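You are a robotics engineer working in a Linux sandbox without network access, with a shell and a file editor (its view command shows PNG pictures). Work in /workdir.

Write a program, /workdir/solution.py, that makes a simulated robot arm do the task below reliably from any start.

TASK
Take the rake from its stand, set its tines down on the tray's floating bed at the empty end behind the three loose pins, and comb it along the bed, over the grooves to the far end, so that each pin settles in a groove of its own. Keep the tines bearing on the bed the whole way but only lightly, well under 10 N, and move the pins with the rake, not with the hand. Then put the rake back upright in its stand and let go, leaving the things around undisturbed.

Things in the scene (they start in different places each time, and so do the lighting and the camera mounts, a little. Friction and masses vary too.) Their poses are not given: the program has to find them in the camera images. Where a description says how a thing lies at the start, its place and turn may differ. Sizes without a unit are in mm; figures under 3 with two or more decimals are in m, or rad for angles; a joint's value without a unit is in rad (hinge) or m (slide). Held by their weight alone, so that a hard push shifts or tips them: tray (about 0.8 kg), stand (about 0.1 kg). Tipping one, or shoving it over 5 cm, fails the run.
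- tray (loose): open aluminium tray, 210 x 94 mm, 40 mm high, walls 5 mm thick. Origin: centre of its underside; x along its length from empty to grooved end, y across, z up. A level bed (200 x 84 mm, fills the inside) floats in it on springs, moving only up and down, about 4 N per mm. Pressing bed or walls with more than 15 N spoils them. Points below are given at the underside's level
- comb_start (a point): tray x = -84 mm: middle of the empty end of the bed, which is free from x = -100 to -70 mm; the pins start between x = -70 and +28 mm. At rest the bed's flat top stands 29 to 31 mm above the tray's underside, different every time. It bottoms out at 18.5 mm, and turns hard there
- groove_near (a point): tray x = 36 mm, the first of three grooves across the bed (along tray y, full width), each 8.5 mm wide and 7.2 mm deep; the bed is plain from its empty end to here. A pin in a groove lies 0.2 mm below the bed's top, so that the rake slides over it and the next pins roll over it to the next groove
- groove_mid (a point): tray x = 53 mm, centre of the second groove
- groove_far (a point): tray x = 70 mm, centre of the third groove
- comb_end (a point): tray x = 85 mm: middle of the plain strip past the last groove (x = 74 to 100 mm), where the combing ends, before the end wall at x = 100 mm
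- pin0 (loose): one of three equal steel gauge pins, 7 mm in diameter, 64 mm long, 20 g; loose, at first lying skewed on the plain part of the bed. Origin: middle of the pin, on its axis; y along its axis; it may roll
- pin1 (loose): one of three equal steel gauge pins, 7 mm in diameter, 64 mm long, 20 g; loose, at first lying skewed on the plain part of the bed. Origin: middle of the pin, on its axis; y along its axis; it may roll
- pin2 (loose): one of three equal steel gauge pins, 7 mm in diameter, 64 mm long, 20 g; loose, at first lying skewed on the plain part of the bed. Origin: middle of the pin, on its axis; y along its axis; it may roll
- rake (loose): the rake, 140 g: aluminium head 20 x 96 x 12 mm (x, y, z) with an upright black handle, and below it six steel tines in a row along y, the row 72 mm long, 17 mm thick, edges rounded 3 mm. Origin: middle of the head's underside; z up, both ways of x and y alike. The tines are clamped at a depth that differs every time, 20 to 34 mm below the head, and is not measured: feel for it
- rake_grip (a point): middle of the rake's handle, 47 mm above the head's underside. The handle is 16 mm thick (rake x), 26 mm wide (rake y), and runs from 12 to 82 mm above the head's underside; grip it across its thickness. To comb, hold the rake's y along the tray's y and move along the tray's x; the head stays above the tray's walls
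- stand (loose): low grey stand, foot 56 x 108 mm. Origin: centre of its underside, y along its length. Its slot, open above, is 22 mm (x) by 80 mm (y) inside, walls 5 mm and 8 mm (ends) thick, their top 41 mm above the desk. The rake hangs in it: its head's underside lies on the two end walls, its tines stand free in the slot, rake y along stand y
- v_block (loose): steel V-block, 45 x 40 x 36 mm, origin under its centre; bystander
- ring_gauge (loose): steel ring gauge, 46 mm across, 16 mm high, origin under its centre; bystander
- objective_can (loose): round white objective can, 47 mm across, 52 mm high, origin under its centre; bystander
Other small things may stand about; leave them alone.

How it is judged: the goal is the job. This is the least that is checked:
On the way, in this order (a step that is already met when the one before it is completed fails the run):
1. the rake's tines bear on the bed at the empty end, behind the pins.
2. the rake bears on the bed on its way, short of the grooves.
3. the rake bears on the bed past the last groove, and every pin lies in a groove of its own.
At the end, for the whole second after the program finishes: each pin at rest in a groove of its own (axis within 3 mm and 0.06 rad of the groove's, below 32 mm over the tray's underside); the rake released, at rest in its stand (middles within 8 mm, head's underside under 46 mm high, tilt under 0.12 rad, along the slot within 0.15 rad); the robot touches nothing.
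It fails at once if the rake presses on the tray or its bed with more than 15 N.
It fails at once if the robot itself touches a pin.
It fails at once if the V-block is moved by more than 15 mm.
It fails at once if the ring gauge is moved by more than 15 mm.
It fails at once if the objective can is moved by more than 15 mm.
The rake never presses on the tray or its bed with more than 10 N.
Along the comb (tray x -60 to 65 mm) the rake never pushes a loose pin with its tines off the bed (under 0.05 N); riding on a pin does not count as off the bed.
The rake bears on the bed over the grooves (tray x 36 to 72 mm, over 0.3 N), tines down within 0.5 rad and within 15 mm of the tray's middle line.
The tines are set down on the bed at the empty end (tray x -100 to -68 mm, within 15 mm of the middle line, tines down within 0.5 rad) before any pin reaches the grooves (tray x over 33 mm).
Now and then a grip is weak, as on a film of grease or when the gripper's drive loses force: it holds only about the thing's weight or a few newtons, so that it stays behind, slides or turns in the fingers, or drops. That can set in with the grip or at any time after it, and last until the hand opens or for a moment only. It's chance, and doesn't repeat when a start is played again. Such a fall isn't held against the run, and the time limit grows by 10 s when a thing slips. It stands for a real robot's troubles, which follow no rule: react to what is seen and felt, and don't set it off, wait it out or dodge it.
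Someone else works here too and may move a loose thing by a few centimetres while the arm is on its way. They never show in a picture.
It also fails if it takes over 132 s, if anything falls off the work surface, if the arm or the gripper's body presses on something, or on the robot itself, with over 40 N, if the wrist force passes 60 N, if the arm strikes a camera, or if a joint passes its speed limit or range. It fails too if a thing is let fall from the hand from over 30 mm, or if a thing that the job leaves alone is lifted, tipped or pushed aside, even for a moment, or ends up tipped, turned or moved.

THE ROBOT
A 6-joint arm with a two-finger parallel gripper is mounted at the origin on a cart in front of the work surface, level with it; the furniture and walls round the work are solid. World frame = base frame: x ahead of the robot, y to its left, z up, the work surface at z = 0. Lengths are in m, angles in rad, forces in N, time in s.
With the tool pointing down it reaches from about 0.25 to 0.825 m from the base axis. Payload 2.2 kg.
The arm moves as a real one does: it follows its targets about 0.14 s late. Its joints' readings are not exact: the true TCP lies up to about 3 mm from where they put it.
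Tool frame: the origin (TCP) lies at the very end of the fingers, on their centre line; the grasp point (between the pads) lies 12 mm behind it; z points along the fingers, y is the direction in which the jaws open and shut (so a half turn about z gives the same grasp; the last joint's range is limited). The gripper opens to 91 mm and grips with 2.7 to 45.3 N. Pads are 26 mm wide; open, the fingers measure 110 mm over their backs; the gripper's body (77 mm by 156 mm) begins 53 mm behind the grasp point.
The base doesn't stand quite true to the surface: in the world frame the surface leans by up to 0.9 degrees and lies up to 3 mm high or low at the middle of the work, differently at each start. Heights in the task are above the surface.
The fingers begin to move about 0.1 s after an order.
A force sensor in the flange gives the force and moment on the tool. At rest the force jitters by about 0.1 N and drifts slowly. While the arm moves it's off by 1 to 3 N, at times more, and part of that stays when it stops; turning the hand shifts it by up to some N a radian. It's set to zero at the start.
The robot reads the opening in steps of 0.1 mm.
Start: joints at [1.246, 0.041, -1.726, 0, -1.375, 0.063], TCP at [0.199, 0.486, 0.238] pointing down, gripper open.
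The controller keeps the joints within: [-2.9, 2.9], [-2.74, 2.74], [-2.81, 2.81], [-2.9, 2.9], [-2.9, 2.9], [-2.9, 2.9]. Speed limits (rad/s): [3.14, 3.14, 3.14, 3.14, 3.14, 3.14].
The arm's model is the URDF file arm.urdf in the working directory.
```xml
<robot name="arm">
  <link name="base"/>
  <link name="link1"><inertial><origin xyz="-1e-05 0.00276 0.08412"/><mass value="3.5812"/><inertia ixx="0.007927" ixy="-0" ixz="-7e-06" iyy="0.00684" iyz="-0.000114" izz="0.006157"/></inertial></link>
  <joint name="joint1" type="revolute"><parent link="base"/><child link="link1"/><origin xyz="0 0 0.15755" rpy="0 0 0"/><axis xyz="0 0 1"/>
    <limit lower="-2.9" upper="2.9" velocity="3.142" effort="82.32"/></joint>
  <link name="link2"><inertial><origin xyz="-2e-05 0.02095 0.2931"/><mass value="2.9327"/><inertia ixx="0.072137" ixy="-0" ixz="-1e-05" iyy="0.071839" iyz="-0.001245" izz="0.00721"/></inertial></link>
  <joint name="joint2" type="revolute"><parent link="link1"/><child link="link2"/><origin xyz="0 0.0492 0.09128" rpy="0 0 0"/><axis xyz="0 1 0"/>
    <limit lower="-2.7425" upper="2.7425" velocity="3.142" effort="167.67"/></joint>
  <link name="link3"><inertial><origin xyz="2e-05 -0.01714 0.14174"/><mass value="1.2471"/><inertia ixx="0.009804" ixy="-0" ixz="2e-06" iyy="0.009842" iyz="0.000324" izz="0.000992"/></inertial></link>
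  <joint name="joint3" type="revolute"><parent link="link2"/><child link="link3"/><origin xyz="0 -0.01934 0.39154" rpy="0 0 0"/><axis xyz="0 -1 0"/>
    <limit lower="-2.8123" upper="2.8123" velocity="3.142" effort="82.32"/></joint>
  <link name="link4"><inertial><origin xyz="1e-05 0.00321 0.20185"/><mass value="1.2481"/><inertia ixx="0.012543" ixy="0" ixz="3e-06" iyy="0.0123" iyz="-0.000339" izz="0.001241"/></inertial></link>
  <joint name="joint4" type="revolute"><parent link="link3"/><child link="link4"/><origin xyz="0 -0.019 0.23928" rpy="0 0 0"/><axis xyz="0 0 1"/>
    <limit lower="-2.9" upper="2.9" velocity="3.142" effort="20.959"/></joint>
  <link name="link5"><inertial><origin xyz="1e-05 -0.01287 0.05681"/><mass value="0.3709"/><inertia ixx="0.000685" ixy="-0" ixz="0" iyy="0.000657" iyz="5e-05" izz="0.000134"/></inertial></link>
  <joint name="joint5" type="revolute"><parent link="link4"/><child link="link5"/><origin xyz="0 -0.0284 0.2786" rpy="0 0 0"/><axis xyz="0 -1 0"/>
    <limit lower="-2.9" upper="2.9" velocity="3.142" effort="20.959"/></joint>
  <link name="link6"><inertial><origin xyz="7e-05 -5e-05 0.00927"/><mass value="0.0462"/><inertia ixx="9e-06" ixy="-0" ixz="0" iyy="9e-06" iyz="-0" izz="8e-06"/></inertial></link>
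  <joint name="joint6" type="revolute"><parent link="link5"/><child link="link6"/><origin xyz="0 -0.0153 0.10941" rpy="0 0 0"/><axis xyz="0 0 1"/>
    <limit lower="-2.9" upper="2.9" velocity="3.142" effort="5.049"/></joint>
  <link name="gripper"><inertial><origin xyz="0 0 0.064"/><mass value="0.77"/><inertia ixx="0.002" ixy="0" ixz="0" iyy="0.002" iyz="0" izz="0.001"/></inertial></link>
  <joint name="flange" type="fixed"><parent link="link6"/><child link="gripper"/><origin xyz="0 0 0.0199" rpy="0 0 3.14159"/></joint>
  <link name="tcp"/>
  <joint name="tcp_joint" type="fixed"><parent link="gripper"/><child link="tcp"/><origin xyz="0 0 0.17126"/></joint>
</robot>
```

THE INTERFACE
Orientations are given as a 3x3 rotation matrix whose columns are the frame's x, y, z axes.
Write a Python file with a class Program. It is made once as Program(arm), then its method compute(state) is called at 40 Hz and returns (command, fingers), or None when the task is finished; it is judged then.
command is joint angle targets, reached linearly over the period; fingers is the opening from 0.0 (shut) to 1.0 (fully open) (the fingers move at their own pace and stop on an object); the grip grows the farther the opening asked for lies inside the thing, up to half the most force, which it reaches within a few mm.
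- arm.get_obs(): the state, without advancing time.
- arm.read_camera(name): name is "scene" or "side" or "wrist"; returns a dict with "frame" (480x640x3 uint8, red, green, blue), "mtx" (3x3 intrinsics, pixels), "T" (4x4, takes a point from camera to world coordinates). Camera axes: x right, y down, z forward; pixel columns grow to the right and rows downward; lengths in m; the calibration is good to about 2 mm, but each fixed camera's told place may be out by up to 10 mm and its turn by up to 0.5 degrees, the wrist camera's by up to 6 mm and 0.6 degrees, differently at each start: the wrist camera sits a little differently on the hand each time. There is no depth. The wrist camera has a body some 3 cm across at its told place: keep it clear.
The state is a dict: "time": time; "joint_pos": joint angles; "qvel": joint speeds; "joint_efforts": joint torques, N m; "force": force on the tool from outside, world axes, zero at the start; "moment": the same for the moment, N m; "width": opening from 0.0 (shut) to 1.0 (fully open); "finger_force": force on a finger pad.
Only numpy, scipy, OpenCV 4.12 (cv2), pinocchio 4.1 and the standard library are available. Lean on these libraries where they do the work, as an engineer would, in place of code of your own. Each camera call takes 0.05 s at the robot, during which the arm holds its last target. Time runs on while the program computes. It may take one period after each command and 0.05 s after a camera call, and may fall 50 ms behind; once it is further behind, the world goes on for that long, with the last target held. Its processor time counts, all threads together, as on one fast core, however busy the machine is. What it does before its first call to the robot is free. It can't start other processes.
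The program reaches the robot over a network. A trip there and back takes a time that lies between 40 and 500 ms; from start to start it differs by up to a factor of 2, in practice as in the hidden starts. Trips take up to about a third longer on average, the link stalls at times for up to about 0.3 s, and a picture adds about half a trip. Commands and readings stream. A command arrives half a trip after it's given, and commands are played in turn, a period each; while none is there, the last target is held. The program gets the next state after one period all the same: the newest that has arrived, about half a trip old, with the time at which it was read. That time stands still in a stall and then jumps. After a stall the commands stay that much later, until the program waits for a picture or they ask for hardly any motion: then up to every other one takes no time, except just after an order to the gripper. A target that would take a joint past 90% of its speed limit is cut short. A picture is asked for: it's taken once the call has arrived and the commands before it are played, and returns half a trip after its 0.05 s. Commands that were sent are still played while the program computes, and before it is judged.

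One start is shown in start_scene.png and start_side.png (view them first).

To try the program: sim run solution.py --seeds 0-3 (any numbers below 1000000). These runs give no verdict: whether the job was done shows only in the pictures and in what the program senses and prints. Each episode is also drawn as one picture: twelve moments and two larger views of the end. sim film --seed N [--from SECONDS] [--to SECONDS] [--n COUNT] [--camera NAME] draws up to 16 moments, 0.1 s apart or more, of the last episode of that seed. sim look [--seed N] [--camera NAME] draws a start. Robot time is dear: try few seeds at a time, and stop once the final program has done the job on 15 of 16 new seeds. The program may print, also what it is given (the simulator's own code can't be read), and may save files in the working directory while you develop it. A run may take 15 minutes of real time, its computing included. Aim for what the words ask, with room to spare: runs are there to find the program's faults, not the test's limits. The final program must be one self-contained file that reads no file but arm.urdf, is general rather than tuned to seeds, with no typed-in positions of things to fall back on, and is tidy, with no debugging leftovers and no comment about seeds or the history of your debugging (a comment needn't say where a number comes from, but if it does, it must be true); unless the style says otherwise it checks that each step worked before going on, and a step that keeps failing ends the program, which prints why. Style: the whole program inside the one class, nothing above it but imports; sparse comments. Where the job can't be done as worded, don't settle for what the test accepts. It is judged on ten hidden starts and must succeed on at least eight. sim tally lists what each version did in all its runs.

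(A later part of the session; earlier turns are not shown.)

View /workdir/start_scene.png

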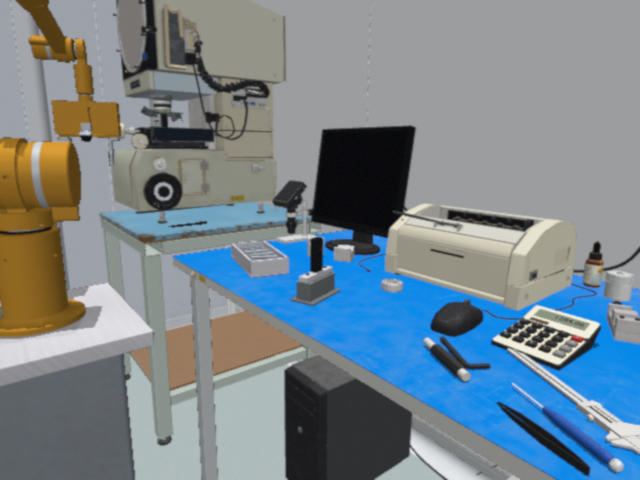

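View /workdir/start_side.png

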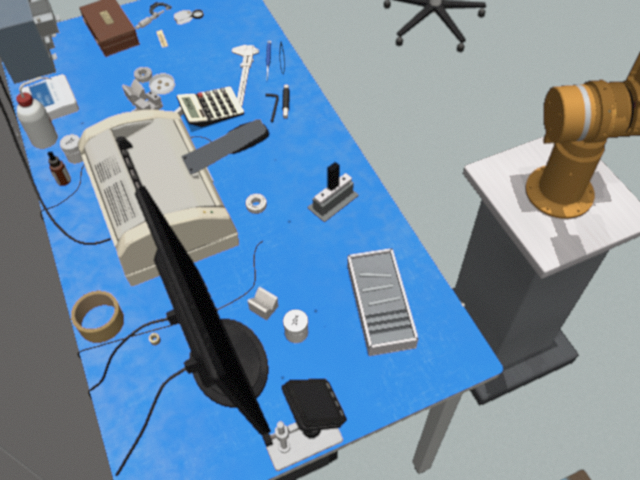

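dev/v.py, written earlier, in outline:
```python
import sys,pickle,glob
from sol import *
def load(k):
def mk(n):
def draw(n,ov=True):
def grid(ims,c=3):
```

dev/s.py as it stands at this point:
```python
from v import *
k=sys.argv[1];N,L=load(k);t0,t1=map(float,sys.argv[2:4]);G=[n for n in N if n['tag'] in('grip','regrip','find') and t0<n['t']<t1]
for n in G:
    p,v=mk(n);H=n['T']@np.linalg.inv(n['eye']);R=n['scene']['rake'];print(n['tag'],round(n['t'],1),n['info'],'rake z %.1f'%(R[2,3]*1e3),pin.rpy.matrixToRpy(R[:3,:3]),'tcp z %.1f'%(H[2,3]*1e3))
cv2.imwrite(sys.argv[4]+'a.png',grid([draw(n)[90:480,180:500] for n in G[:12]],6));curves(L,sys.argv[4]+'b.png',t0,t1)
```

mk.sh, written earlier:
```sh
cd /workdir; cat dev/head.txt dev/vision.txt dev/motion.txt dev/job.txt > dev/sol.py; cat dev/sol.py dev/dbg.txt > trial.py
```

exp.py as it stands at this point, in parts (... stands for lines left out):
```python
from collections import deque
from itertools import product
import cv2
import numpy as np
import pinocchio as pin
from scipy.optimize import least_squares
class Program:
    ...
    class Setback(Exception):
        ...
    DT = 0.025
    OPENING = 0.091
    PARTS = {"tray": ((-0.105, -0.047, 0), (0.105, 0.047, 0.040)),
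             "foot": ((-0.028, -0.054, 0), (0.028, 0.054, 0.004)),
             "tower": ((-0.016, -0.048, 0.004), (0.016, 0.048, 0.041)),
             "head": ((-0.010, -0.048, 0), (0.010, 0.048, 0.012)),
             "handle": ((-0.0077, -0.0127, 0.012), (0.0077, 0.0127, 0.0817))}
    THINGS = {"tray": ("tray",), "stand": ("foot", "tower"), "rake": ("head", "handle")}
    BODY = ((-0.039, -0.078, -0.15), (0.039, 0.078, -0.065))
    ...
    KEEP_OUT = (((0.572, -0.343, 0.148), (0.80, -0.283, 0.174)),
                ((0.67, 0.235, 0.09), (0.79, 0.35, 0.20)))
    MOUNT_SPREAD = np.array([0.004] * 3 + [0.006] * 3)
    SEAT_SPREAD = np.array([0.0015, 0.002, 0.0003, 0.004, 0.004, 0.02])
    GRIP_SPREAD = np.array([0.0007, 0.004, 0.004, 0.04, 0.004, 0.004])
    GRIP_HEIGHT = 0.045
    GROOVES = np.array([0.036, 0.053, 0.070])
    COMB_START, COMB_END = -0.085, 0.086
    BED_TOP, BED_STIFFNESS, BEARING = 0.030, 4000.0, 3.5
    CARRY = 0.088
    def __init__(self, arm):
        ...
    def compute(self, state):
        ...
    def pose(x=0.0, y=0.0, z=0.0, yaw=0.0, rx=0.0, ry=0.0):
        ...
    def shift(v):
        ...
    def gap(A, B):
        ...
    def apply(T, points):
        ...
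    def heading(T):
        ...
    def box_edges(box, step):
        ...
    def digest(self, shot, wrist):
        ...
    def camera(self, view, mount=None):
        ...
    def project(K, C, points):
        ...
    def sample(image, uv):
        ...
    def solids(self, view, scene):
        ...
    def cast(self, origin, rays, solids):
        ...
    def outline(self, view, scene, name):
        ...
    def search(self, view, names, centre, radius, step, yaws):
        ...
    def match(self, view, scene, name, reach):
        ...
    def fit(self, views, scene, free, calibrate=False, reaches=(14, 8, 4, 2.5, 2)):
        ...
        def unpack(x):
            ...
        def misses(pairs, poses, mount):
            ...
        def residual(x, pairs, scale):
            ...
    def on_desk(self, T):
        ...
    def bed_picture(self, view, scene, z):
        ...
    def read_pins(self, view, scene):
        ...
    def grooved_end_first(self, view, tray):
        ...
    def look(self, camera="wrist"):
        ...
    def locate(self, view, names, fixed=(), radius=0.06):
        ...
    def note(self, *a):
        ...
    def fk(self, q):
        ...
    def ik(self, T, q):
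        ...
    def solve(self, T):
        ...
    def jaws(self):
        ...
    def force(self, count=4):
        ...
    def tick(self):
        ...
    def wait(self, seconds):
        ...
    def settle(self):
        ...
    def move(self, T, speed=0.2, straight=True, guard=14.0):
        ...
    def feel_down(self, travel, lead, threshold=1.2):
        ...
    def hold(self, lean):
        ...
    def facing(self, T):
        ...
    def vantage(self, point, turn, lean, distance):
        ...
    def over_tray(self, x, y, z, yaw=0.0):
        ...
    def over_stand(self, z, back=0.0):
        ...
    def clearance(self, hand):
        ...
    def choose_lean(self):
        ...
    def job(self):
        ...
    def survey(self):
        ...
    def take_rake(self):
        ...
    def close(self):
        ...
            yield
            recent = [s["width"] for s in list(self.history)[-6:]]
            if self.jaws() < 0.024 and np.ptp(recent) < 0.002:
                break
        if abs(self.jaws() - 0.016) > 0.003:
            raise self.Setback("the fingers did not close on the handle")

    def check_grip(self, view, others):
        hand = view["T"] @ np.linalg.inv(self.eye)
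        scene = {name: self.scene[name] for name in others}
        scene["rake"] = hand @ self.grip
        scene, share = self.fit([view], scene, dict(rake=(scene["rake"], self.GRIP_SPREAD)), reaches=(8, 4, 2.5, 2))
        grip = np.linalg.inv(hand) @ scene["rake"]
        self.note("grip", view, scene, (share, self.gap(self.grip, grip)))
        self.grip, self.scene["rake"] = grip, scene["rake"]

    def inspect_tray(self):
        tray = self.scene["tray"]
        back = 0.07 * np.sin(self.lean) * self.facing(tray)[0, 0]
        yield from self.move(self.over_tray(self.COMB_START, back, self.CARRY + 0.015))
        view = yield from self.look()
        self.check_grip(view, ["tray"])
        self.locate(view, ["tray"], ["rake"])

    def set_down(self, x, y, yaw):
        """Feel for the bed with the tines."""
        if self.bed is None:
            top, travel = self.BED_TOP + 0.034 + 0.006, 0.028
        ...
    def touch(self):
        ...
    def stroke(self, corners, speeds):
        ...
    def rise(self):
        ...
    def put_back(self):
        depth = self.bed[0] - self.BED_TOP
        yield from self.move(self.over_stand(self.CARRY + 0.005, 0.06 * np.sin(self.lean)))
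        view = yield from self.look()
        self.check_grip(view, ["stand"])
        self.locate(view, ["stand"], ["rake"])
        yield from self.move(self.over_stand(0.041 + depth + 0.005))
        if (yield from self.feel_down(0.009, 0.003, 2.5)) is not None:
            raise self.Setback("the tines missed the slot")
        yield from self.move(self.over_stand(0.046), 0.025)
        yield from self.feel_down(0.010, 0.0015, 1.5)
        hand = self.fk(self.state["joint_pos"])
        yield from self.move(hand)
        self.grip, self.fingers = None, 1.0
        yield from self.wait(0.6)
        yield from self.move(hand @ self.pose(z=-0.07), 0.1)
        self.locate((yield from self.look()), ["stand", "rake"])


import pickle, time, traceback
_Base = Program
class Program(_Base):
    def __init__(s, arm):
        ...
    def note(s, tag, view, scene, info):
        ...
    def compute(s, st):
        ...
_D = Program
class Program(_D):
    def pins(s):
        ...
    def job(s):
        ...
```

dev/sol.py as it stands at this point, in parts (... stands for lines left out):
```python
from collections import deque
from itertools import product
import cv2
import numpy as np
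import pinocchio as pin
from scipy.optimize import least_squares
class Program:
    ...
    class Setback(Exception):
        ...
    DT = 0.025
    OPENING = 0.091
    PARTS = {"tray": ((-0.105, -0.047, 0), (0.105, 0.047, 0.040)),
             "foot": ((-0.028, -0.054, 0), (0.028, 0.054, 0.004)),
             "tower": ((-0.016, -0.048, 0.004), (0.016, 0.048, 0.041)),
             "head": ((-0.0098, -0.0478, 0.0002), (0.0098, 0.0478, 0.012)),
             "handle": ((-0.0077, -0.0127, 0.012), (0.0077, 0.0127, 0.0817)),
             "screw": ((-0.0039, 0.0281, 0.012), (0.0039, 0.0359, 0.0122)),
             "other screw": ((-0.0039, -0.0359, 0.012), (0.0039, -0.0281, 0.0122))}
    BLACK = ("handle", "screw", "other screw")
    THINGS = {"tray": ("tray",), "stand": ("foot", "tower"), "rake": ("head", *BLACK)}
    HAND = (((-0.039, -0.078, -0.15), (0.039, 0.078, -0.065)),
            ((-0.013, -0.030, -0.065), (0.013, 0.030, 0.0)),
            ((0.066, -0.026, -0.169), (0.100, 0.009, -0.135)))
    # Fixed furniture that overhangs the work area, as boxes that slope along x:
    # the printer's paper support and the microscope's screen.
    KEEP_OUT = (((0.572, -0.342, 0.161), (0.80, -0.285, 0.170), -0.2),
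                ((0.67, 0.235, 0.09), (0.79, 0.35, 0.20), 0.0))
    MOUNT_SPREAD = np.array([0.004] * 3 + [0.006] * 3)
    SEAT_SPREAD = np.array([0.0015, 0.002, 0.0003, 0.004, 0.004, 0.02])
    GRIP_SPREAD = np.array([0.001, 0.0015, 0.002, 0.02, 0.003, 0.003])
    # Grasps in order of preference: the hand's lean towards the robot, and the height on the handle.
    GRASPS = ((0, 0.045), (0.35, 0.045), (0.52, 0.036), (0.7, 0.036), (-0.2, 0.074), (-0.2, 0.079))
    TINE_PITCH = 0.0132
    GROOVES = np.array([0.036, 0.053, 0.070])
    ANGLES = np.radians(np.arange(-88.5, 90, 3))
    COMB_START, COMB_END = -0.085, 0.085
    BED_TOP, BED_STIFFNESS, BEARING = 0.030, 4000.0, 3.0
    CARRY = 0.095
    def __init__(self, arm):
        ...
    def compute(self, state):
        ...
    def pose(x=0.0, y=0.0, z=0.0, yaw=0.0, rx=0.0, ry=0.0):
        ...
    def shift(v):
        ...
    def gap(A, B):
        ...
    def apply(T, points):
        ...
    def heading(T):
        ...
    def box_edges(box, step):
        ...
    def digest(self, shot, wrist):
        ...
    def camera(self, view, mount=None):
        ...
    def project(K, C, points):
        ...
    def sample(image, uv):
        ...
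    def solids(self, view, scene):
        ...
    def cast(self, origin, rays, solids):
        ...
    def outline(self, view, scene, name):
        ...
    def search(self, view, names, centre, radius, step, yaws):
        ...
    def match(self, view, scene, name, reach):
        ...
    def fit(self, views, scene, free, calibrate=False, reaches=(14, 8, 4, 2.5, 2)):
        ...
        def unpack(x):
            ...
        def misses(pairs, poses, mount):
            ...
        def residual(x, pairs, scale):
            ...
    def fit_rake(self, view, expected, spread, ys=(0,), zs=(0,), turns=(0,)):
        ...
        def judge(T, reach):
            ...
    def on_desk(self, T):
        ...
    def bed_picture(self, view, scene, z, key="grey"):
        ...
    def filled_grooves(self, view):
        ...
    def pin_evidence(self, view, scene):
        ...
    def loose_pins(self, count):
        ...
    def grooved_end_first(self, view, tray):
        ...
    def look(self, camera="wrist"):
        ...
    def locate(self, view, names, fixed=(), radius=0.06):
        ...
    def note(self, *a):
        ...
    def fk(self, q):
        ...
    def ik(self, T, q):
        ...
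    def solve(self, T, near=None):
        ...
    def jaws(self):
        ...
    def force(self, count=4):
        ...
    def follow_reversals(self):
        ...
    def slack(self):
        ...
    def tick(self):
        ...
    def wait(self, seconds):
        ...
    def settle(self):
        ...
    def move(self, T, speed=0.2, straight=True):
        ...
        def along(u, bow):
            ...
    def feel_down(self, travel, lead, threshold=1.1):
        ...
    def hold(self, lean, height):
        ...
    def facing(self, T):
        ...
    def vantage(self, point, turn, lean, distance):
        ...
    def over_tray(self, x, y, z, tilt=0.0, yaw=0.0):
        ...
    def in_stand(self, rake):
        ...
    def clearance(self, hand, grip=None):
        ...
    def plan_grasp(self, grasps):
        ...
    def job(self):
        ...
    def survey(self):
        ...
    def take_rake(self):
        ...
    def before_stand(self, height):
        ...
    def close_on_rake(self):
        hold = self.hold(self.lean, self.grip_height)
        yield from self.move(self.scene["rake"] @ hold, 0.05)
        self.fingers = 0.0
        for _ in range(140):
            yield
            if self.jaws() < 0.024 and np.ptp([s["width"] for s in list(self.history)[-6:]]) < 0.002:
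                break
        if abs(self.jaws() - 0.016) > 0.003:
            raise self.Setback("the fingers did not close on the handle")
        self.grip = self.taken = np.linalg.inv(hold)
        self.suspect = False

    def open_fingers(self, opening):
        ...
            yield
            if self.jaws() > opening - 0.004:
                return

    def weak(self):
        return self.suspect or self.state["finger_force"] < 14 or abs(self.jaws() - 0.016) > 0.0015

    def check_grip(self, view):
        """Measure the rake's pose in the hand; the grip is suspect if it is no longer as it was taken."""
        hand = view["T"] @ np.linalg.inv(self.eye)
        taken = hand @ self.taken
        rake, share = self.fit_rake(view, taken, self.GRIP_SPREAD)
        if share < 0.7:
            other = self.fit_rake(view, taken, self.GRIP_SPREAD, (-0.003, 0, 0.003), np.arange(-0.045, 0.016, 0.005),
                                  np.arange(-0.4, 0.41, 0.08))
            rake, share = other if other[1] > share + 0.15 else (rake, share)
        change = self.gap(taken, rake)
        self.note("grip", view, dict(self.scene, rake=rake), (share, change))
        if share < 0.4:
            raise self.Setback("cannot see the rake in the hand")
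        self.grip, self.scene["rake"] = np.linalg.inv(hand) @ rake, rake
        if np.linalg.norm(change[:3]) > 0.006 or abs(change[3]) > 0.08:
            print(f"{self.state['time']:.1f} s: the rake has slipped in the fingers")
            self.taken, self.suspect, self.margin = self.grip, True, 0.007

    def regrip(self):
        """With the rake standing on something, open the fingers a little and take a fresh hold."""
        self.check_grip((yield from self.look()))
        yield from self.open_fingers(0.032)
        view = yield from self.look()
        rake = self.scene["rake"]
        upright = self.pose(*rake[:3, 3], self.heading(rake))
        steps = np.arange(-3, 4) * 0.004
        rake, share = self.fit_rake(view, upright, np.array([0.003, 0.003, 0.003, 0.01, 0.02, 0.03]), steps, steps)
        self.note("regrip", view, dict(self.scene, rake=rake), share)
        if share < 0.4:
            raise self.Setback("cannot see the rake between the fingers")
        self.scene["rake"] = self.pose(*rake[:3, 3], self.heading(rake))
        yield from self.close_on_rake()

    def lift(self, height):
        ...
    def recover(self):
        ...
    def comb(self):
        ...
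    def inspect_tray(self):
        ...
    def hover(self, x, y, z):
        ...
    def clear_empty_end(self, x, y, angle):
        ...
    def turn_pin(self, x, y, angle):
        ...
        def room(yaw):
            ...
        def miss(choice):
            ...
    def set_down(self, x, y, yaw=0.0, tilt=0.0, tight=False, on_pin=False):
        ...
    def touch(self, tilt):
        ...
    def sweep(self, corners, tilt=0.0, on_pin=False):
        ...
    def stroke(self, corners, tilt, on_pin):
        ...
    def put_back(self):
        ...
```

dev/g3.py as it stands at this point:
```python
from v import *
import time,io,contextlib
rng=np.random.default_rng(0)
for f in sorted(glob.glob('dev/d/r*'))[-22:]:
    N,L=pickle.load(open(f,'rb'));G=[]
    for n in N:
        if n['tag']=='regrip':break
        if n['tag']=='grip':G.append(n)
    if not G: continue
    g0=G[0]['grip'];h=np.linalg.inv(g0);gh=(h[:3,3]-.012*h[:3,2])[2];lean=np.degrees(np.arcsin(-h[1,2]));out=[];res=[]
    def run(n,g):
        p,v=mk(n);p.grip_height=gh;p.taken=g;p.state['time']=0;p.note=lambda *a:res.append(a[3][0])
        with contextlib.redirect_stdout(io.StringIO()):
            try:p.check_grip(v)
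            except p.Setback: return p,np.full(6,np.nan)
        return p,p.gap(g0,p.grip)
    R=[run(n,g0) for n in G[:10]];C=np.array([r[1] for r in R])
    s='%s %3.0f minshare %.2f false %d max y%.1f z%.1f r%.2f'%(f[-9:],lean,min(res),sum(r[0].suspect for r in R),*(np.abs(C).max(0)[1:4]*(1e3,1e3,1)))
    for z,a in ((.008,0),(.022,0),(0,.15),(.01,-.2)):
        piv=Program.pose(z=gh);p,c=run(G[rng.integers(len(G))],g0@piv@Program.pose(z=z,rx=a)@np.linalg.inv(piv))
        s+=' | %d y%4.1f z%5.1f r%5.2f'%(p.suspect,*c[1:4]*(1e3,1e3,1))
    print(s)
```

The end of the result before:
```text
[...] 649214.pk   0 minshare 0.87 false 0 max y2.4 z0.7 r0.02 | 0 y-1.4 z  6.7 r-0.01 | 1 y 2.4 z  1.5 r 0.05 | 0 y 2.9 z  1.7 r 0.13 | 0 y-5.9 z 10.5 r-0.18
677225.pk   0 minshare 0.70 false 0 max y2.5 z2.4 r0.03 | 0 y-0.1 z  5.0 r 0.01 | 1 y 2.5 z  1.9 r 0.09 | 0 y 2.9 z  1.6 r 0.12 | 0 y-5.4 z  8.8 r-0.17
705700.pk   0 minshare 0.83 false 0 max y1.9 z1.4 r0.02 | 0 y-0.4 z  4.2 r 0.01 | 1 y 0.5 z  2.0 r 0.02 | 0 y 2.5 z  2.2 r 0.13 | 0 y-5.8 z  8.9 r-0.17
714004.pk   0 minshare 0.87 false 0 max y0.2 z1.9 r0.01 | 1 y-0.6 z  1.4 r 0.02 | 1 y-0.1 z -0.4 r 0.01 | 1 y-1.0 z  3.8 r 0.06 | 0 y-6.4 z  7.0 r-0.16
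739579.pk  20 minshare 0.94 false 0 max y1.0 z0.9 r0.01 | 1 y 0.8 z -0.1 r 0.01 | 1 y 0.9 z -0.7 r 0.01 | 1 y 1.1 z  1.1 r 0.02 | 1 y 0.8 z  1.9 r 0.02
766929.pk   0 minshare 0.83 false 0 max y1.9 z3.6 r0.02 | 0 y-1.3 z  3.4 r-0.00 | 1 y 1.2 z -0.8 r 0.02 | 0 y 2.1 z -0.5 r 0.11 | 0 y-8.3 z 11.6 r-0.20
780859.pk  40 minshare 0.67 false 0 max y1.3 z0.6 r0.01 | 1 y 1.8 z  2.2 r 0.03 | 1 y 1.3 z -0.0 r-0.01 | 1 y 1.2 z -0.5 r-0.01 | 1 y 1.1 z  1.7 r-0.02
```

```bash
cd /workdir && cat > dev/g4.py <<'E'
from v import *
for f in sorted(glob.glob('dev/d/r*'))[-22:]:
    N,L=pickle.load(open(f,'rb'));G=[]
    for n in N:
        if n['tag']=='regrip':break
        if n['tag']=='grip':G.append(n)
    if not G: continue
    g0=G[0]['grip'];h=np.linalg.inv(g0);gh=(h[:3,3]-.012*h[:3,2])[2];lean=np.degrees(np.arcsin(-h[1,2]));out=[]
    for n in G[:11]:
        p,v=mk(n);p.grip_height=gh;R=n['T']@np.linalg.inv(n['eye'])@g0;T,s=p.fit_rake(v,R,p.GRIP_SPREAD)
        P=np.array([(0,0,.012),(0,0,.082)]);d=p.project(v['K'],p.camera(v),p.apply(T,P))-p.project(v['K'],p.camera(v),p.apply(R,P))
        out.append('%4.1f/%4.1f'%tuple(d[:,1]))
    print(f[-9:],'%3.0f'%lean,' '.join(out))
E
python dev/g4.py
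```

```text
951825.pk   0 -2.3/-4.5 -2.3/-4.4 -2.4/-2.8 -3.0/-3.7 -3.5/ 0.5 -2.0/-3.3 -2.5/-3.8 -1.7/-3.6
275178.pk   0  1.2/ 0.3  1.8/-0.1  1.5/ 0.2  2.0/ 0.4  2.1/ 0.3  1.6/ 0.0  1.7/-0.0  1.3/ 0.4  2.5/-0.2  2.2/-0.4  1.6/ 0.1
412802.pk   0  2.5/-0.1  2.6/-0.7  1.1/-0.4  1.6/-0.6  2.3/-0.6  1.2/-0.4  2.5/-0.5  1.7/-0.7  1.4/-0.7  2.7/-0.9  2.5/-0.8
694097.pk   0  2.2/-0.3  2.4/-0.3  0.8/-0.0  2.1/-0.5  1.1/-0.3  1.1/-0.1  2.2/-0.2  2.0/-0.5  1.4/-0.5  2.3/-0.3  2.1/-0.4
866086.pk   0  1.3/-0.3  2.2/-0.5  1.4/-0.1  2.3/ 0.1  1.7/-0.4  0.7/ 0.0  1.5/-0.2  1.7/-0.3  2.5/-0.4  2.0/-0.7  2.7/-0.8
979975.pk   0  3.3/ 0.1  2.8/ 1.0  2.0/-0.2  1.3/ 0.7  1.2/ 1.0  1.2/ 0.7  2.9/ 0.9  2.1/ 0.1  1.1/-1.2  2.9/ 0.8  1.5/ 0.6
076196.pk   0  2.3/-0.9  2.3/-1.8  2.0/ 4.2  2.0/-1.9  2.2/-2.1  2.4/-1.1  2.2/-2.0  2.3/-1.7  2.5/-0.9
206602.pk  40  1.1/ 4.9  0.8/ 4.3  1.1/ 4.9  0.8/ 5.2 -0.8/ 5.2  0.5/ 4.9
262666.pk  65 -3.1/ 0.9 -3.3/ 0.8 -3.3/ 0.8 -3.4/ 0.9 -3.4/ 0.9 -3.4/ 0.9 -3.4/ 0.9 -3.4/ 0.9 -3.3/ 1.2 -3.3/ 1.1 -3.4/ 0.9
273241.pk   0  3.1/-0.3  2.9/-1.3  3.2/ 0.6  2.7/-2.1  2.9/-0.5  2.4/-1.0  1.6/-0.6  2.6/-2.6  2.8/-1.5  2.5/ 0.9  1.5/-1.4
558126.pk -11  0.4/ 1.6  1.4/ 1.3  0.5/ 1.6  1.1/ 1.3  2.0/ 1.2  0.9/ 1.5
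566439.pk  40  7.6/ 4.6  5.4/ 7.3 -1.5/-1.4  0.4/ 0.9 -0.1/-9.7  1.7/ 1.9
571896.pk  40  1.9/ 2.7 -0.4/ 3.3  1.9/ 2.7  1.8/ 3.1  1.1/ 2.5  1.6/ 2.8
644081.pk   0 -1.0/ 1.0  0.9/ 0.9  1.1/ 0.7  1.1/ 0.8  1.2/ 0.7 -0.6/ 0.9
649214.pk   0  2.9/ 1.1  1.3/ 1.5  1.9/ 1.3  1.6/ 0.8  1.4/ 1.0  3.5/ 1.3
677225.pk   0  3.5/ 0.2  3.2/-1.0  1.5/ 3.4  2.6/ 7.5  3.5/-0.5  3.6/ 0.2  2.9/-0.3  2.1/ 2.1  2.3/ 2.8  4.0/ 1.6  2.6/ 1.5
705700.pk   0  2.0/ 2.0  2.8/ 2.1  1.5/ 2.0  2.7/ 1.1  3.0/ 1.4  1.8/ 1.3
714004.pk   0 -1.3/-4.8 -1.7/-5.1 -1.5/-4.5 -1.1/-4.0 -1.4/-5.5 -1.2/-5.0
739579.pk  20  1.1/-1.2  1.4/-1.0  1.1/-1.1  1.2/-1.0  1.4/-1.0  1.1/-1.0  1.1/-1.0  1.3/-0.9  1.1/-1.0  1.0/-0.6
766929.pk   0  0.6/-2.6 -0.4/-8.1 -0.5/ 0.8  1.2/-1.4  0.0/-6.7  1.0/-1.4
780859.pk  40  3.1/ 7.4  3.2/ 7.7  3.2/ 7.3  3.1/ 7.0  3.2/ 7.4  3.1/ 7.0  3.2/ 7.2  2.9/ 7.8  3.2/ 7.0  3.2/ 7.2  3.1/ 7.4
```

```bash
cd /workdir && python - <<'E'
j=open('dev/job.txt').read()
a=j.index('    def check_grip');b=j.index('    def regrip')
j=j[:a]+'''    def check_grip(self, view):
        """Measure the rake's pose in the hand; the grip is suspect if the head has moved in the picture."""
        hand = view["T"] @ np.linalg.inv(self.eye)
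        taken = hand @ self.taken

        def moved(T):
            heads = np.array([(A @ self.pose(z=0.012))[:3, 3] for A in (T, taken)])
            shift = np.ptp(self.project(view["K"], self.camera(view), heads)[:, 1])
            return shift > 4 or np.linalg.norm(heads[0] - heads[1]) > 0.005

        rake, share = self.fit_rake(view, taken, self.GRIP_SPREAD)
        if share < 0.55 or moved(rake):
            rake, share = self.fit_rake(view, taken, 1.5 * self.GRIP_SPREAD, (-0.003, 0, 0.003),
                                        np.arange(-0.045, 0.016, 0.005), np.arange(-0.4, 0.41, 0.08))
        self.note("grip", view, dict(self.scene, rake=rake), (share, self.gap(taken, rake)))
        if share < 0.4:
            raise self.Setback("cannot see the rake in the hand")
        self.grip, self.scene["rake"] = np.linalg.inv(hand) @ rake, rake
        if moved(rake):
            print(f"{self.state['time']:.1f} s: the rake has slipped in the fingers")
            self.taken, self.suspect, self.margin = self.grip, True, 0.007

'''+j[b:]
j=j.replace('''        self.grip = self.taken = np.linalg.inv(hold)
        self.suspect = False''','''        view = yield from self.look()
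        hand = view["T"] @ np.linalg.inv(self.eye)
        rake, share = self.fit_rake(view, hand @ np.linalg.inv(hold), self.GRIP_SPREAD * (1, 1.5, 0.5, 0.4, 1, 1))
        self.note("close", view, dict(self.scene, rake=rake), (share, self.gap(hand @ np.linalg.inv(hold), rake)))
        if share < 0.4:
            raise self.Setback("cannot see the rake between the fingers")
        self.grip = self.taken = np.linalg.inv(hand) @ rake
        self.suspect = False''')
open('dev/job.txt','w').write(j)
h=open('dev/head.txt').read()
h=h.replace("[0.001, 0.0015, 0.002, 0.02, 0.003, 0.003]","[0.001, 0.0012, 0.001, 0.02, 0.003, 0.003]")
open('dev/head.txt','w').write(h)
s=open('dev/g3.py').read()
s=s.replace("    R=[run(n,g0)","    p,v=mk(G[0]);p.grip_height=gh;H=G[0]['T']@np.linalg.inv(G[0]['eye']);g0=np.linalg.inv(H)@p.fit_rake(v,H@g0,p.GRIP_SPREAD*(1,1.5,.5,.4,1,1))[0]\n    R=[run(n,g0)")
open('dev/g3.py','w').write(s)
E
sh dev/mk.sh; python dev/g3.py
```

```text
951825.pk   0 minshare 0.86 false 0 max y1.4 z0.9 r0.02 | 1 y 1.7 z -3.8 r 0.07 | 1 y-3.6 z 10.8 r-0.01 | 1 y-0.4 z  4.3 r 0.07 | 0 y-6.8 z  9.7 r-0.17
275178.pk   0 minshare 0.87 false 0 max y1.1 z0.7 r0.02 | 1 y 1.1 z -0.6 r 0.01 | 1 y-1.9 z  8.4 r 0.03 | 1 y 0.7 z  1.7 r 0.03 | 0 y-6.6 z  9.9 r-0.17
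412802.pk   0 minshare 0.96 false 0 max y1.3 z0.5 r0.02 | 1 y 0.2 z -1.0 r-0.01 | 1 y 0.0 z  0.6 r 0.01 | 1 y 0.8 z  3.3 r 0.06 | 0 y-7.9 z 11.3 r-0.20
694097.pk   0 minshare 0.82 false 0 max y1.2 z0.5 r0.01 | 1 y 0.6 z  1.4 r 0.03 | 1 y 1.3 z -2.1 r-0.01 | 1 y 1.1 z  0.6 r 0.02 | 0 y-7.2 z 10.3 r-0.19
866086.pk   0 minshare 0.87 false 0 max y1.1 z0.7 r0.02 | 1 y 1.3 z -0.9 r 0.01 | 1 y-0.0 z  1.7 r 0.02 | 1 y 0.0 z  4.6 r 0.06 | 0 y-6.8 z 10.2 r-0.18
979975.pk   0 minshare 0.95 false 0 max y1.6 z1.2 r0.02 | 1 y-0.9 z -1.9 r-0.02 | 1 y-1.8 z  1.9 r-0.02 | 1 y-0.4 z  3.8 r 0.06 | 0 y-7.4 z 10.1 r-0.17
076196.pk   0 minshare 0.95 false 0 max y0.7 z0.8 r0.02 | 1 y-2.6 z  7.6 r 0.01 | 1 y 0.6 z  0.5 r 0.04 | 1 y 0.8 z -0.9 r 0.02 | 0 y-7.8 z 10.4 r-0.19
206602.pk  40 minshare 0.79 false 0 max y1.7 z1.3 r0.02 | 0 y-1.5 z  6.2 r-0.05 | 0 y 2.0 z 22.4 r 0.03 | 1 y-1.2 z -2.2 r-0.01 | 1 y-0.9 z -2.4 r-0.00
262666.pk  65 minshare 0.97 false 0 max y1.5 z0.4 r0.03 | 1 y-1.4 z  0.1 r-0.02 | 1 y-1.2 z  1.1 r-0.04 | 0 y 7.9 z -0.3 r 0.14 | 1 y-1.3 z  0.9 r-0.04
273241.pk   0 minshare 0.93 false 0 max y0.4 z0.8 r0.02 | 1 y 0.7 z -1.7 r 0.02 | 1 y 0.4 z  0.4 r 0.04 | 1 y 0.4 z -0.7 r 0.02 | 0 y-8.4 z 10.4 r-0.20
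558126.pk -11 minshare 0.82 false 0 max y1.1 z0.3 r0.02 | 1 y-0.1 z -0.4 r-0.01 | 1 y-0.2 z  1.3 r 0.01 | 1 y-0.2 z  0.4 r 0.00 | 1 y-0.2 z  1.6 r 0.02
566439.pk  40 minshare 0.64 false 0 max y1.3 z2.1 r0.03 | 1 y 0.6 z  0.2 r 0.01 | 1 y 0.6 z -2.8 r-0.00 | 1 y 0.9 z -4.1 r 0.01 | 1 y 0.8 z -4.3 r 0.01
571896.pk  40 minshare 0.67 false 0 max y1.1 z0.9 r0.02 | 0 y 1.4 z  7.4 r 0.01 | 1 y 0.7 z  2.1 r-0.00 | 1 y 1.1 z  3.1 r-0.00 | 1 y 0.1 z  0.5 r-0.00
644081.pk   0 minshare 0.80 false 0 max y1.4 z0.4 r0.01 | 1 y 1.5 z -1.2 r 0.00 | 1 y-0.9 z  2.1 r-0.01 | 1 y 1.4 z  0.2 r 0.02 | 0 y-7.4 z 10.6 r-0.18
649214.pk   0 minshare 0.87 false 0 max y1.1 z0.3 r0.01 | 1 y-0.4 z  2.4 r 0.03 | 1 y-0.2 z  5.1 r 0.07 | 1 y 1.1 z -0.5 r 0.01 | 0 y-6.7 z 10.0 r-0.17
677225.pk   0 minshare 0.72 false 0 max y1.4 z0.6 r0.02 | 1 y 0.7 z -1.2 r 0.02 | 1 y 0.8 z -2.0 r 0.02 | 1 y 0.9 z -3.4 r 0.01 | 0 y-7.4 z  9.9 r-0.18
705700.pk   0 minshare 0.82 false 0 max y1.2 z0.5 r0.02 | 1 y 0.2 z -0.7 r-0.00 | 1 y-0.1 z  2.1 r 0.03 | 1 y 1.2 z  0.6 r 0.03 | 0 y-6.7 z 10.2 r-0.17
714004.pk   0 minshare 0.94 false 0 max y0.5 z0.8 r0.01 | 1 y 0.5 z -1.3 r 0.00 | 1 y 0.2 z  0.5 r 0.02 | 1 y 0.1 z -0.7 r 0.01 | 0 y-6.8 z  9.6 r-0.17
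739579.pk  20 minshare 0.91 false 0 max y0.3 z0.8 r0.01 | 0 y 0.2 z  6.6 r 0.01 | 0 y-0.6 z 21.5 r-0.00 | 1 y 0.3 z -0.9 r 0.01 | 1 y 0.1 z -0.0 r 0.01
766929.pk   0 minshare 0.87 false 0 max y0.5 z1.2 r0.01 | 1 y 0.2 z  0.0 r 0.02 | 1 y 0.2 z -0.0 r 0.01 | 1 y 0.2 z -0.4 r 0.01 | 0 y-9.1 z 11.5 r-0.21
780859.pk  40 minshare 0.67 false 0 max y0.2 z0.4 r0.01 | 1 y 0.0 z  0.4 r-0.00 | 1 y-0.0 z  0.1 r-0.00 | 1 y-0.1 z  2.3 r-0.02 | 1 y-0.2 z  2.0 r-0.02
```

```bash
cd /workdir && sed -i 's/if share < 0.55 or moved(rake):/if share < 0.78 or moved(rake):/' dev/job.txt && sh dev/mk.sh; python dev/g3.py | awk '$2>10 || $6>0'; cat > dev/g5.py <<'E'
from v import *
for f in sorted(glob.glob('dev/d/r*'))[-12:]:
    N,L=pickle.load(open(f,'rb'));o=[]
    for n in N:
        if n['tag']=='locate' and 'rake' in n['info']:
            p,v=mk(n);sc=dict(stand=n['scene']['stand'],rake=n['scene']['rake'])
            s,sh=p.fit([v],sc,dict(stand=p.on_desk(sc['stand']),rake=('stand',p.SEAT_SPREAD)))
            o.append('%.2f %.2f %s'%(sh['stand'],sh['rake'],(p.gap(sc['rake'],s['rake'])[:3]*1e3).round(1)))
    print(f[-9:],' | '.join(o))
E
python dev/g5.py
```

```text
206602.pk  40 minshare 0.79 false 0 max y1.7 z1.3 r0.02 | 1 y-1.4 z -0.4 r-0.02 | 0 y 2.0 z 22.4 r 0.03 | 1 y-1.2 z -2.2 r-0.01 | 1 y-0.9 z -2.4 r-0.00
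262666.pk  65 minshare 0.97 false 0 max y1.5 z0.4 r0.03 | 1 y-1.4 z  0.1 r-0.02 | 1 y-1.2 z  1.1 r-0.04 | 1 y-1.3 z  0.4 r-0.03 | 1 y-1.3 z  0.9 r-0.04
566439.pk  40 minshare 0.99 false 0 max y1.3 z2.5 r0.01 | 1 y 0.6 z  0.2 r 0.01 | 1 y 0.6 z -2.8 r-0.00 | 1 y 0.9 z -4.1 r 0.01 | 1 y 0.8 z -4.3 r 0.01
571896.pk  40 minshare 0.84 false 0 max y0.3 z3.5 r0.02 | 0 y 1.0 z  6.1 r-0.02 | 1 y 0.7 z  2.1 r-0.00 | 1 y 1.1 z  3.1 r-0.00 | 1 y 0.1 z  0.5 r-0.00
677225.pk   0 minshare 0.78 false 1 max y1.5 z7.8 r0.02 | 1 y 0.7 z -1.2 r 0.02 | 1 y 0.8 z -2.0 r 0.02 | 1 y 0.9 z -3.4 r 0.01 | 0 y-7.4 z  9.9 r-0.18
739579.pk  20 minshare 0.91 false 0 max y0.3 z0.8 r0.01 | 1 y 0.4 z -1.2 r 0.01 | 1 y 0.2 z -0.4 r 0.00 | 1 y 0.3 z -0.9 r 0.01 | 1 y 0.1 z -0.0 r 0.01
780859.pk  40 minshare 0.71 false 1 max y0.8 z11.9 r0.06 | 1 y 0.0 z  0.4 r-0.00 | 1 y-0.0 z  0.1 r-0.00 | 1 y-0.1 z  2.3 r-0.02 | 1 y-0.2 z  2.0 r-0.02
273241.pk 0.99 0.96 [-0.3  0.2 -0.6] | 1.00 0.98 [ 0.   0.3 -0.1] | 1.00 0.98 [-0.   0.7  0.3] | 1.00 1.00 [ 0.  -0.1  0. ]
558126.pk 1.00 1.00 [-0.1  0.2 -0.4] | 1.00 0.96 [-0.   0.2  0.1] | 1.00 0.96 [-0.   0.5 -0.1] | 1.00 0.99 [0.  0.3 0. ]
566439.pk 1.00 0.98 [ 0.1  0.1 -1.1] | 1.00 0.99 [ 0.   0.5 -0.3] | 1.00 0.90 [-0.   0.4  0.9] | 1.00 0.99 [-0.1 -1.1 -0.3]
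571896.pk 1.00 0.98 [0.  1.3 0. ] | 1.00 0.98 [0.  0.8 0. ] | 0.67 0.97 [-0.  -0.1 -0.3] | 0.67 0.97 [0.  0.1 0.2] | 1.00 0.99 [-0.1 -0.4  0.1]
644081.pk 1.00 0.94 [ 0.5  0.2 -0.2] | 1.00 0.96 [-0.   0.4  0.1] | 1.00 0.96 [ 0.  -0.7  0.3] | 1.00 1.00 [-0.   0.2  0. ]
649214.pk 1.00 0.96 [0.1 0.8 0. ] | 1.00 0.98 [ 0.  -1.2  0.6] | 1.00 0.97 [-0.1  0.8 -0.1] | 1.00 1.00 [ 0.  -0.4  0.1]
677225.pk 0.28 0.24 [ 9.7 -0.2  1.4] | 1.00 0.97 [0.3 0.1 0.2] | 1.00 0.98 [-0.   0.4 -0.2] | 1.00 0.98 [-0.   0.8  0.1]
705700.pk 1.00 0.93 [-0.   0.9 -0.3] | 1.00 0.96 [ 0.1  0.4 -0.1] | 1.00 0.96 [ 0.   0.8 -0.2] | 1.00 0.99 [0.1 0.  0.2]
714004.pk 0.99 0.98 [-0.1  0.4  0. ] | 1.00 0.99 [-0.   0.1  0. ] | 0.99 0.98 [ 0.1 -1.5  0.5] | 1.00 0.98 [ 0.  -0.1 -0.4]
739579.pk 1.00 1.00 [ 0.   0.2 -0.1] | 1.00 1.00 [ 0.  -0.2  0.8] | 1.00 0.93 [-0.1 -0.1  0.1] | 1.00 0.99 [-0.   0.1  0.6]
766929.pk 1.00 0.97 [ 0.2 -0.1  0.1] | 1.00 0.98 [ 0.  -0.6  0. ] | 1.00 0.95 [-0.   0.3  0.5] | 0.99 0.99 [ 0.  -0.2 -0. ]
780859.pk 0.99 0.87 [-0.1  0.   0.1] | 1.00 0.93 [ 0.   0.  -0.4] | 1.00 0.86 [0.  0.2 0.5] | 1.00 0.96 [ 0.  -0.1 -0. ]
```

```bash
cd /workdir && python - <<'E'
j=open('dev/job.txt').read()
j=j.replace('''            rake, share = self.fit_rake(view, taken, 1.5 * self.GRIP_SPREAD, (-0.003, 0, 0.003),
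                                        np.arange(-0.045, 0.016, 0.005), np.arange(-0.4, 0.41, 0.08))
''','''            other = self.fit_rake(view, taken, 1.5 * self.GRIP_SPREAD, (-0.003, 0, 0.003),
                                  np.arange(-0.045, 0.016, 0.005), np.arange(-0.4, 0.41, 0.08))
            if moved(rake) or other[1] > share + 0.25:
                rake, share = other
''')
open('dev/job.txt','w').write(j)
E
sh dev/mk.sh; python dev/g3.py | awk '$2>10 || $6>0'; sim run trial.py --seeds 100,102,106 | grep -v drawn
```

```text
206602.pk  40 minshare 0.79 false 0 max y1.7 z1.3 r0.02 | 0 y-1.5 z  6.2 r-0.05 | 0 y 2.0 z 22.4 r 0.03 | 1 y-1.2 z -2.2 r-0.01 | 1 y-0.9 z -2.4 r-0.00
262666.pk  65 minshare 0.97 false 0 max y1.5 z0.4 r0.03 | 1 y-1.4 z  0.1 r-0.02 | 1 y-1.2 z  1.1 r-0.04 | 1 y-1.3 z  0.4 r-0.03 | 1 y-1.3 z  0.9 r-0.04
566439.pk  40 minshare 0.99 false 0 max y1.3 z2.5 r0.01 | 1 y 0.6 z  0.2 r 0.01 | 1 y 0.6 z -2.8 r-0.00 | 1 y 0.9 z -4.1 r 0.01 | 1 y 0.8 z -4.3 r 0.01
571896.pk  40 minshare 0.84 false 0 max y0.3 z3.5 r0.02 | 0 y 1.0 z  6.1 r-0.02 | 1 y 0.7 z  2.1 r-0.00 | 1 y 1.1 z  3.1 r-0.00 | 1 y 0.1 z  0.5 r-0.00
739579.pk  20 minshare 0.91 false 0 max y0.3 z0.8 r0.01 | 1 y 0.4 z -1.2 r 0.01 | 1 y 0.2 z -0.4 r 0.00 | 1 y 0.3 z -0.9 r 0.01 | 1 y 0.1 z -0.0 r 0.01
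780859.pk  40 minshare 0.67 false 0 max y0.2 z0.4 r0.01 | 1 y 0.0 z  0.4 r-0.00 | 1 y-0.0 z  0.1 r-0.00 | 1 y-0.1 z  2.3 r-0.02 | 1 y-0.2 z  2.0 r-0.02
seed 100: ran (94.9 s, 3.88 s of it while the program computed)
  peaks (forces smoothed over 0.04 s; joint_speed as a share of its limit): {'wrist_N': 8.49, 'joint_speed': 0.59}
  printed:
    10.3 stand moved 12 mm
    18.7 pins (([0, 0, 0]), ([-0.662, -0.672, -0.691]), ([1.271, 1.087, 0.88 ]), [[-52.0, 1.0, -74.0], [-21.0, -3.0, 83.0], [42.0, 3.0, -8.0]]) 
    52.6 pins (([0, 0, 0]), ([-0.652, -0.67 , -0.676]), ([1.392, 0.859]), [[-51.0, 0.0, -74.0], [22.0, -3.0, -83.0]]) 
    71.0 s: the grip is giving way
    72.5 regrip 0.853386013323211 
    81.6 pins (([1, 1, 1]), ([0.111, 0.23 , 0.146]), ([], dtype=float64), []) 
    dev/d/r1799222766336.pk combed True minshare {'grip': 0.86, 'locate': 0.95, 'calib': 1.0} lean 20 0.045 1 room 8.0 bed [ 0.05699357 -0.        ] Fz 1.0..3.4 Fxy 4.4
seed 102: ran (67.62 s, 3.29 s of it while the program computed)
  peaks (forces smoothed over 0.04 s; joint_speed as a share of its limit): {'wrist_N': 6.79, 'joint_speed': 0.6}
  printed:
    10.6 stand moved 24 mm
    22.0 pins (([0, 0, 0]), ([-0.816, -0.838, -0.822]), ([1.507, 1.463, 1.329]), [[-52.0, 0.0, -89.0], [11.0, 0.0, -71.0], [-20.0, -4.0, 83.0]]) 
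    52.1 pins (([1, 1, 1]), ([0.162, 0.14 , 0.155]), ([], dtype=float64), []) 
    dev/d/r1799222714509.pk combed True minshare {'grip': 0.9, 'locate': 0.19, 'calib': 1.0} lean 0 0.045 1 room 8.0 bed [ 0.05261215 -0.00261926] Fz 1.1..5.1 Fxy 1.4
seed 106: ran (68.34 s, 4.02 s of it while the program computed)
  peaks (forces smoothed over 0.04 s; joint_speed as a share of its limit): {'wrist_N': 11.74, 'joint_speed': 0.6}
  printed:
    10.3 stand moved 11 mm
    21.1 pins (([0, 0, 0]), ([-0.736, -0.67 , -0.767]), ([1.178, 1.05 , 0.875]), [[-52.0, -3.0, 77.0], [10.0, -4.0, 71.0], [-22.0, -4.0, 74.0]]) 
    53.8 pins (([1, 1, 1]), ([0.173, 0.226, 0.179]), ([], dtype=float64), []) 
    dev/d/r1799222717543.pk combed True minshare {'grip': 0.66, 'locate': 0.84, 'calib': 1.0} lean 40 0.036 1 room 8.0 bed [0.05330552 0.00826024] Fz 1.0..4.9 Fxy 1.8
3 run
```

```bash
cd /workdir && python dev/s.py 766336 50 80 /tmp/X; ls -t *.png | head -5; ls
```

View /tmp/Xb.png

View /tmp/Xa.png

```text
grip 52.6 (1.0, array([ 0.0002,  0.0018, -0.0011,  0.0225,  0.0001, -0.0016])) rake z 101.9 [ 0.0039 -0.0012  1.2482] tcp z 137.1
grip 54.2 (1.0, array([ 0.    ,  0.0016, -0.0015,  0.0177,  0.0001, -0.0018])) rake z 81.8 [0.0038 0.0054 1.2457] tcp z 117.4
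grip 71.2 (0.9697163263291497, array([-0.0001,  0.0006,  0.0011,  0.0179,  0.0001, -0.0012])) rake z 54.9 [0.003  0.0029 1.2501] tcp z 87.8
regrip 72.5 0.853386013323211 rake z 55.1 [0.0052 0.0246 1.2469] tcp z 87.7
start_scene.png
start_side.png
arm.urdf
dev
exp.py
pics
probe0.py
probe1.py
probe2.py
start_scene.png
start_side.png
trial.py
```

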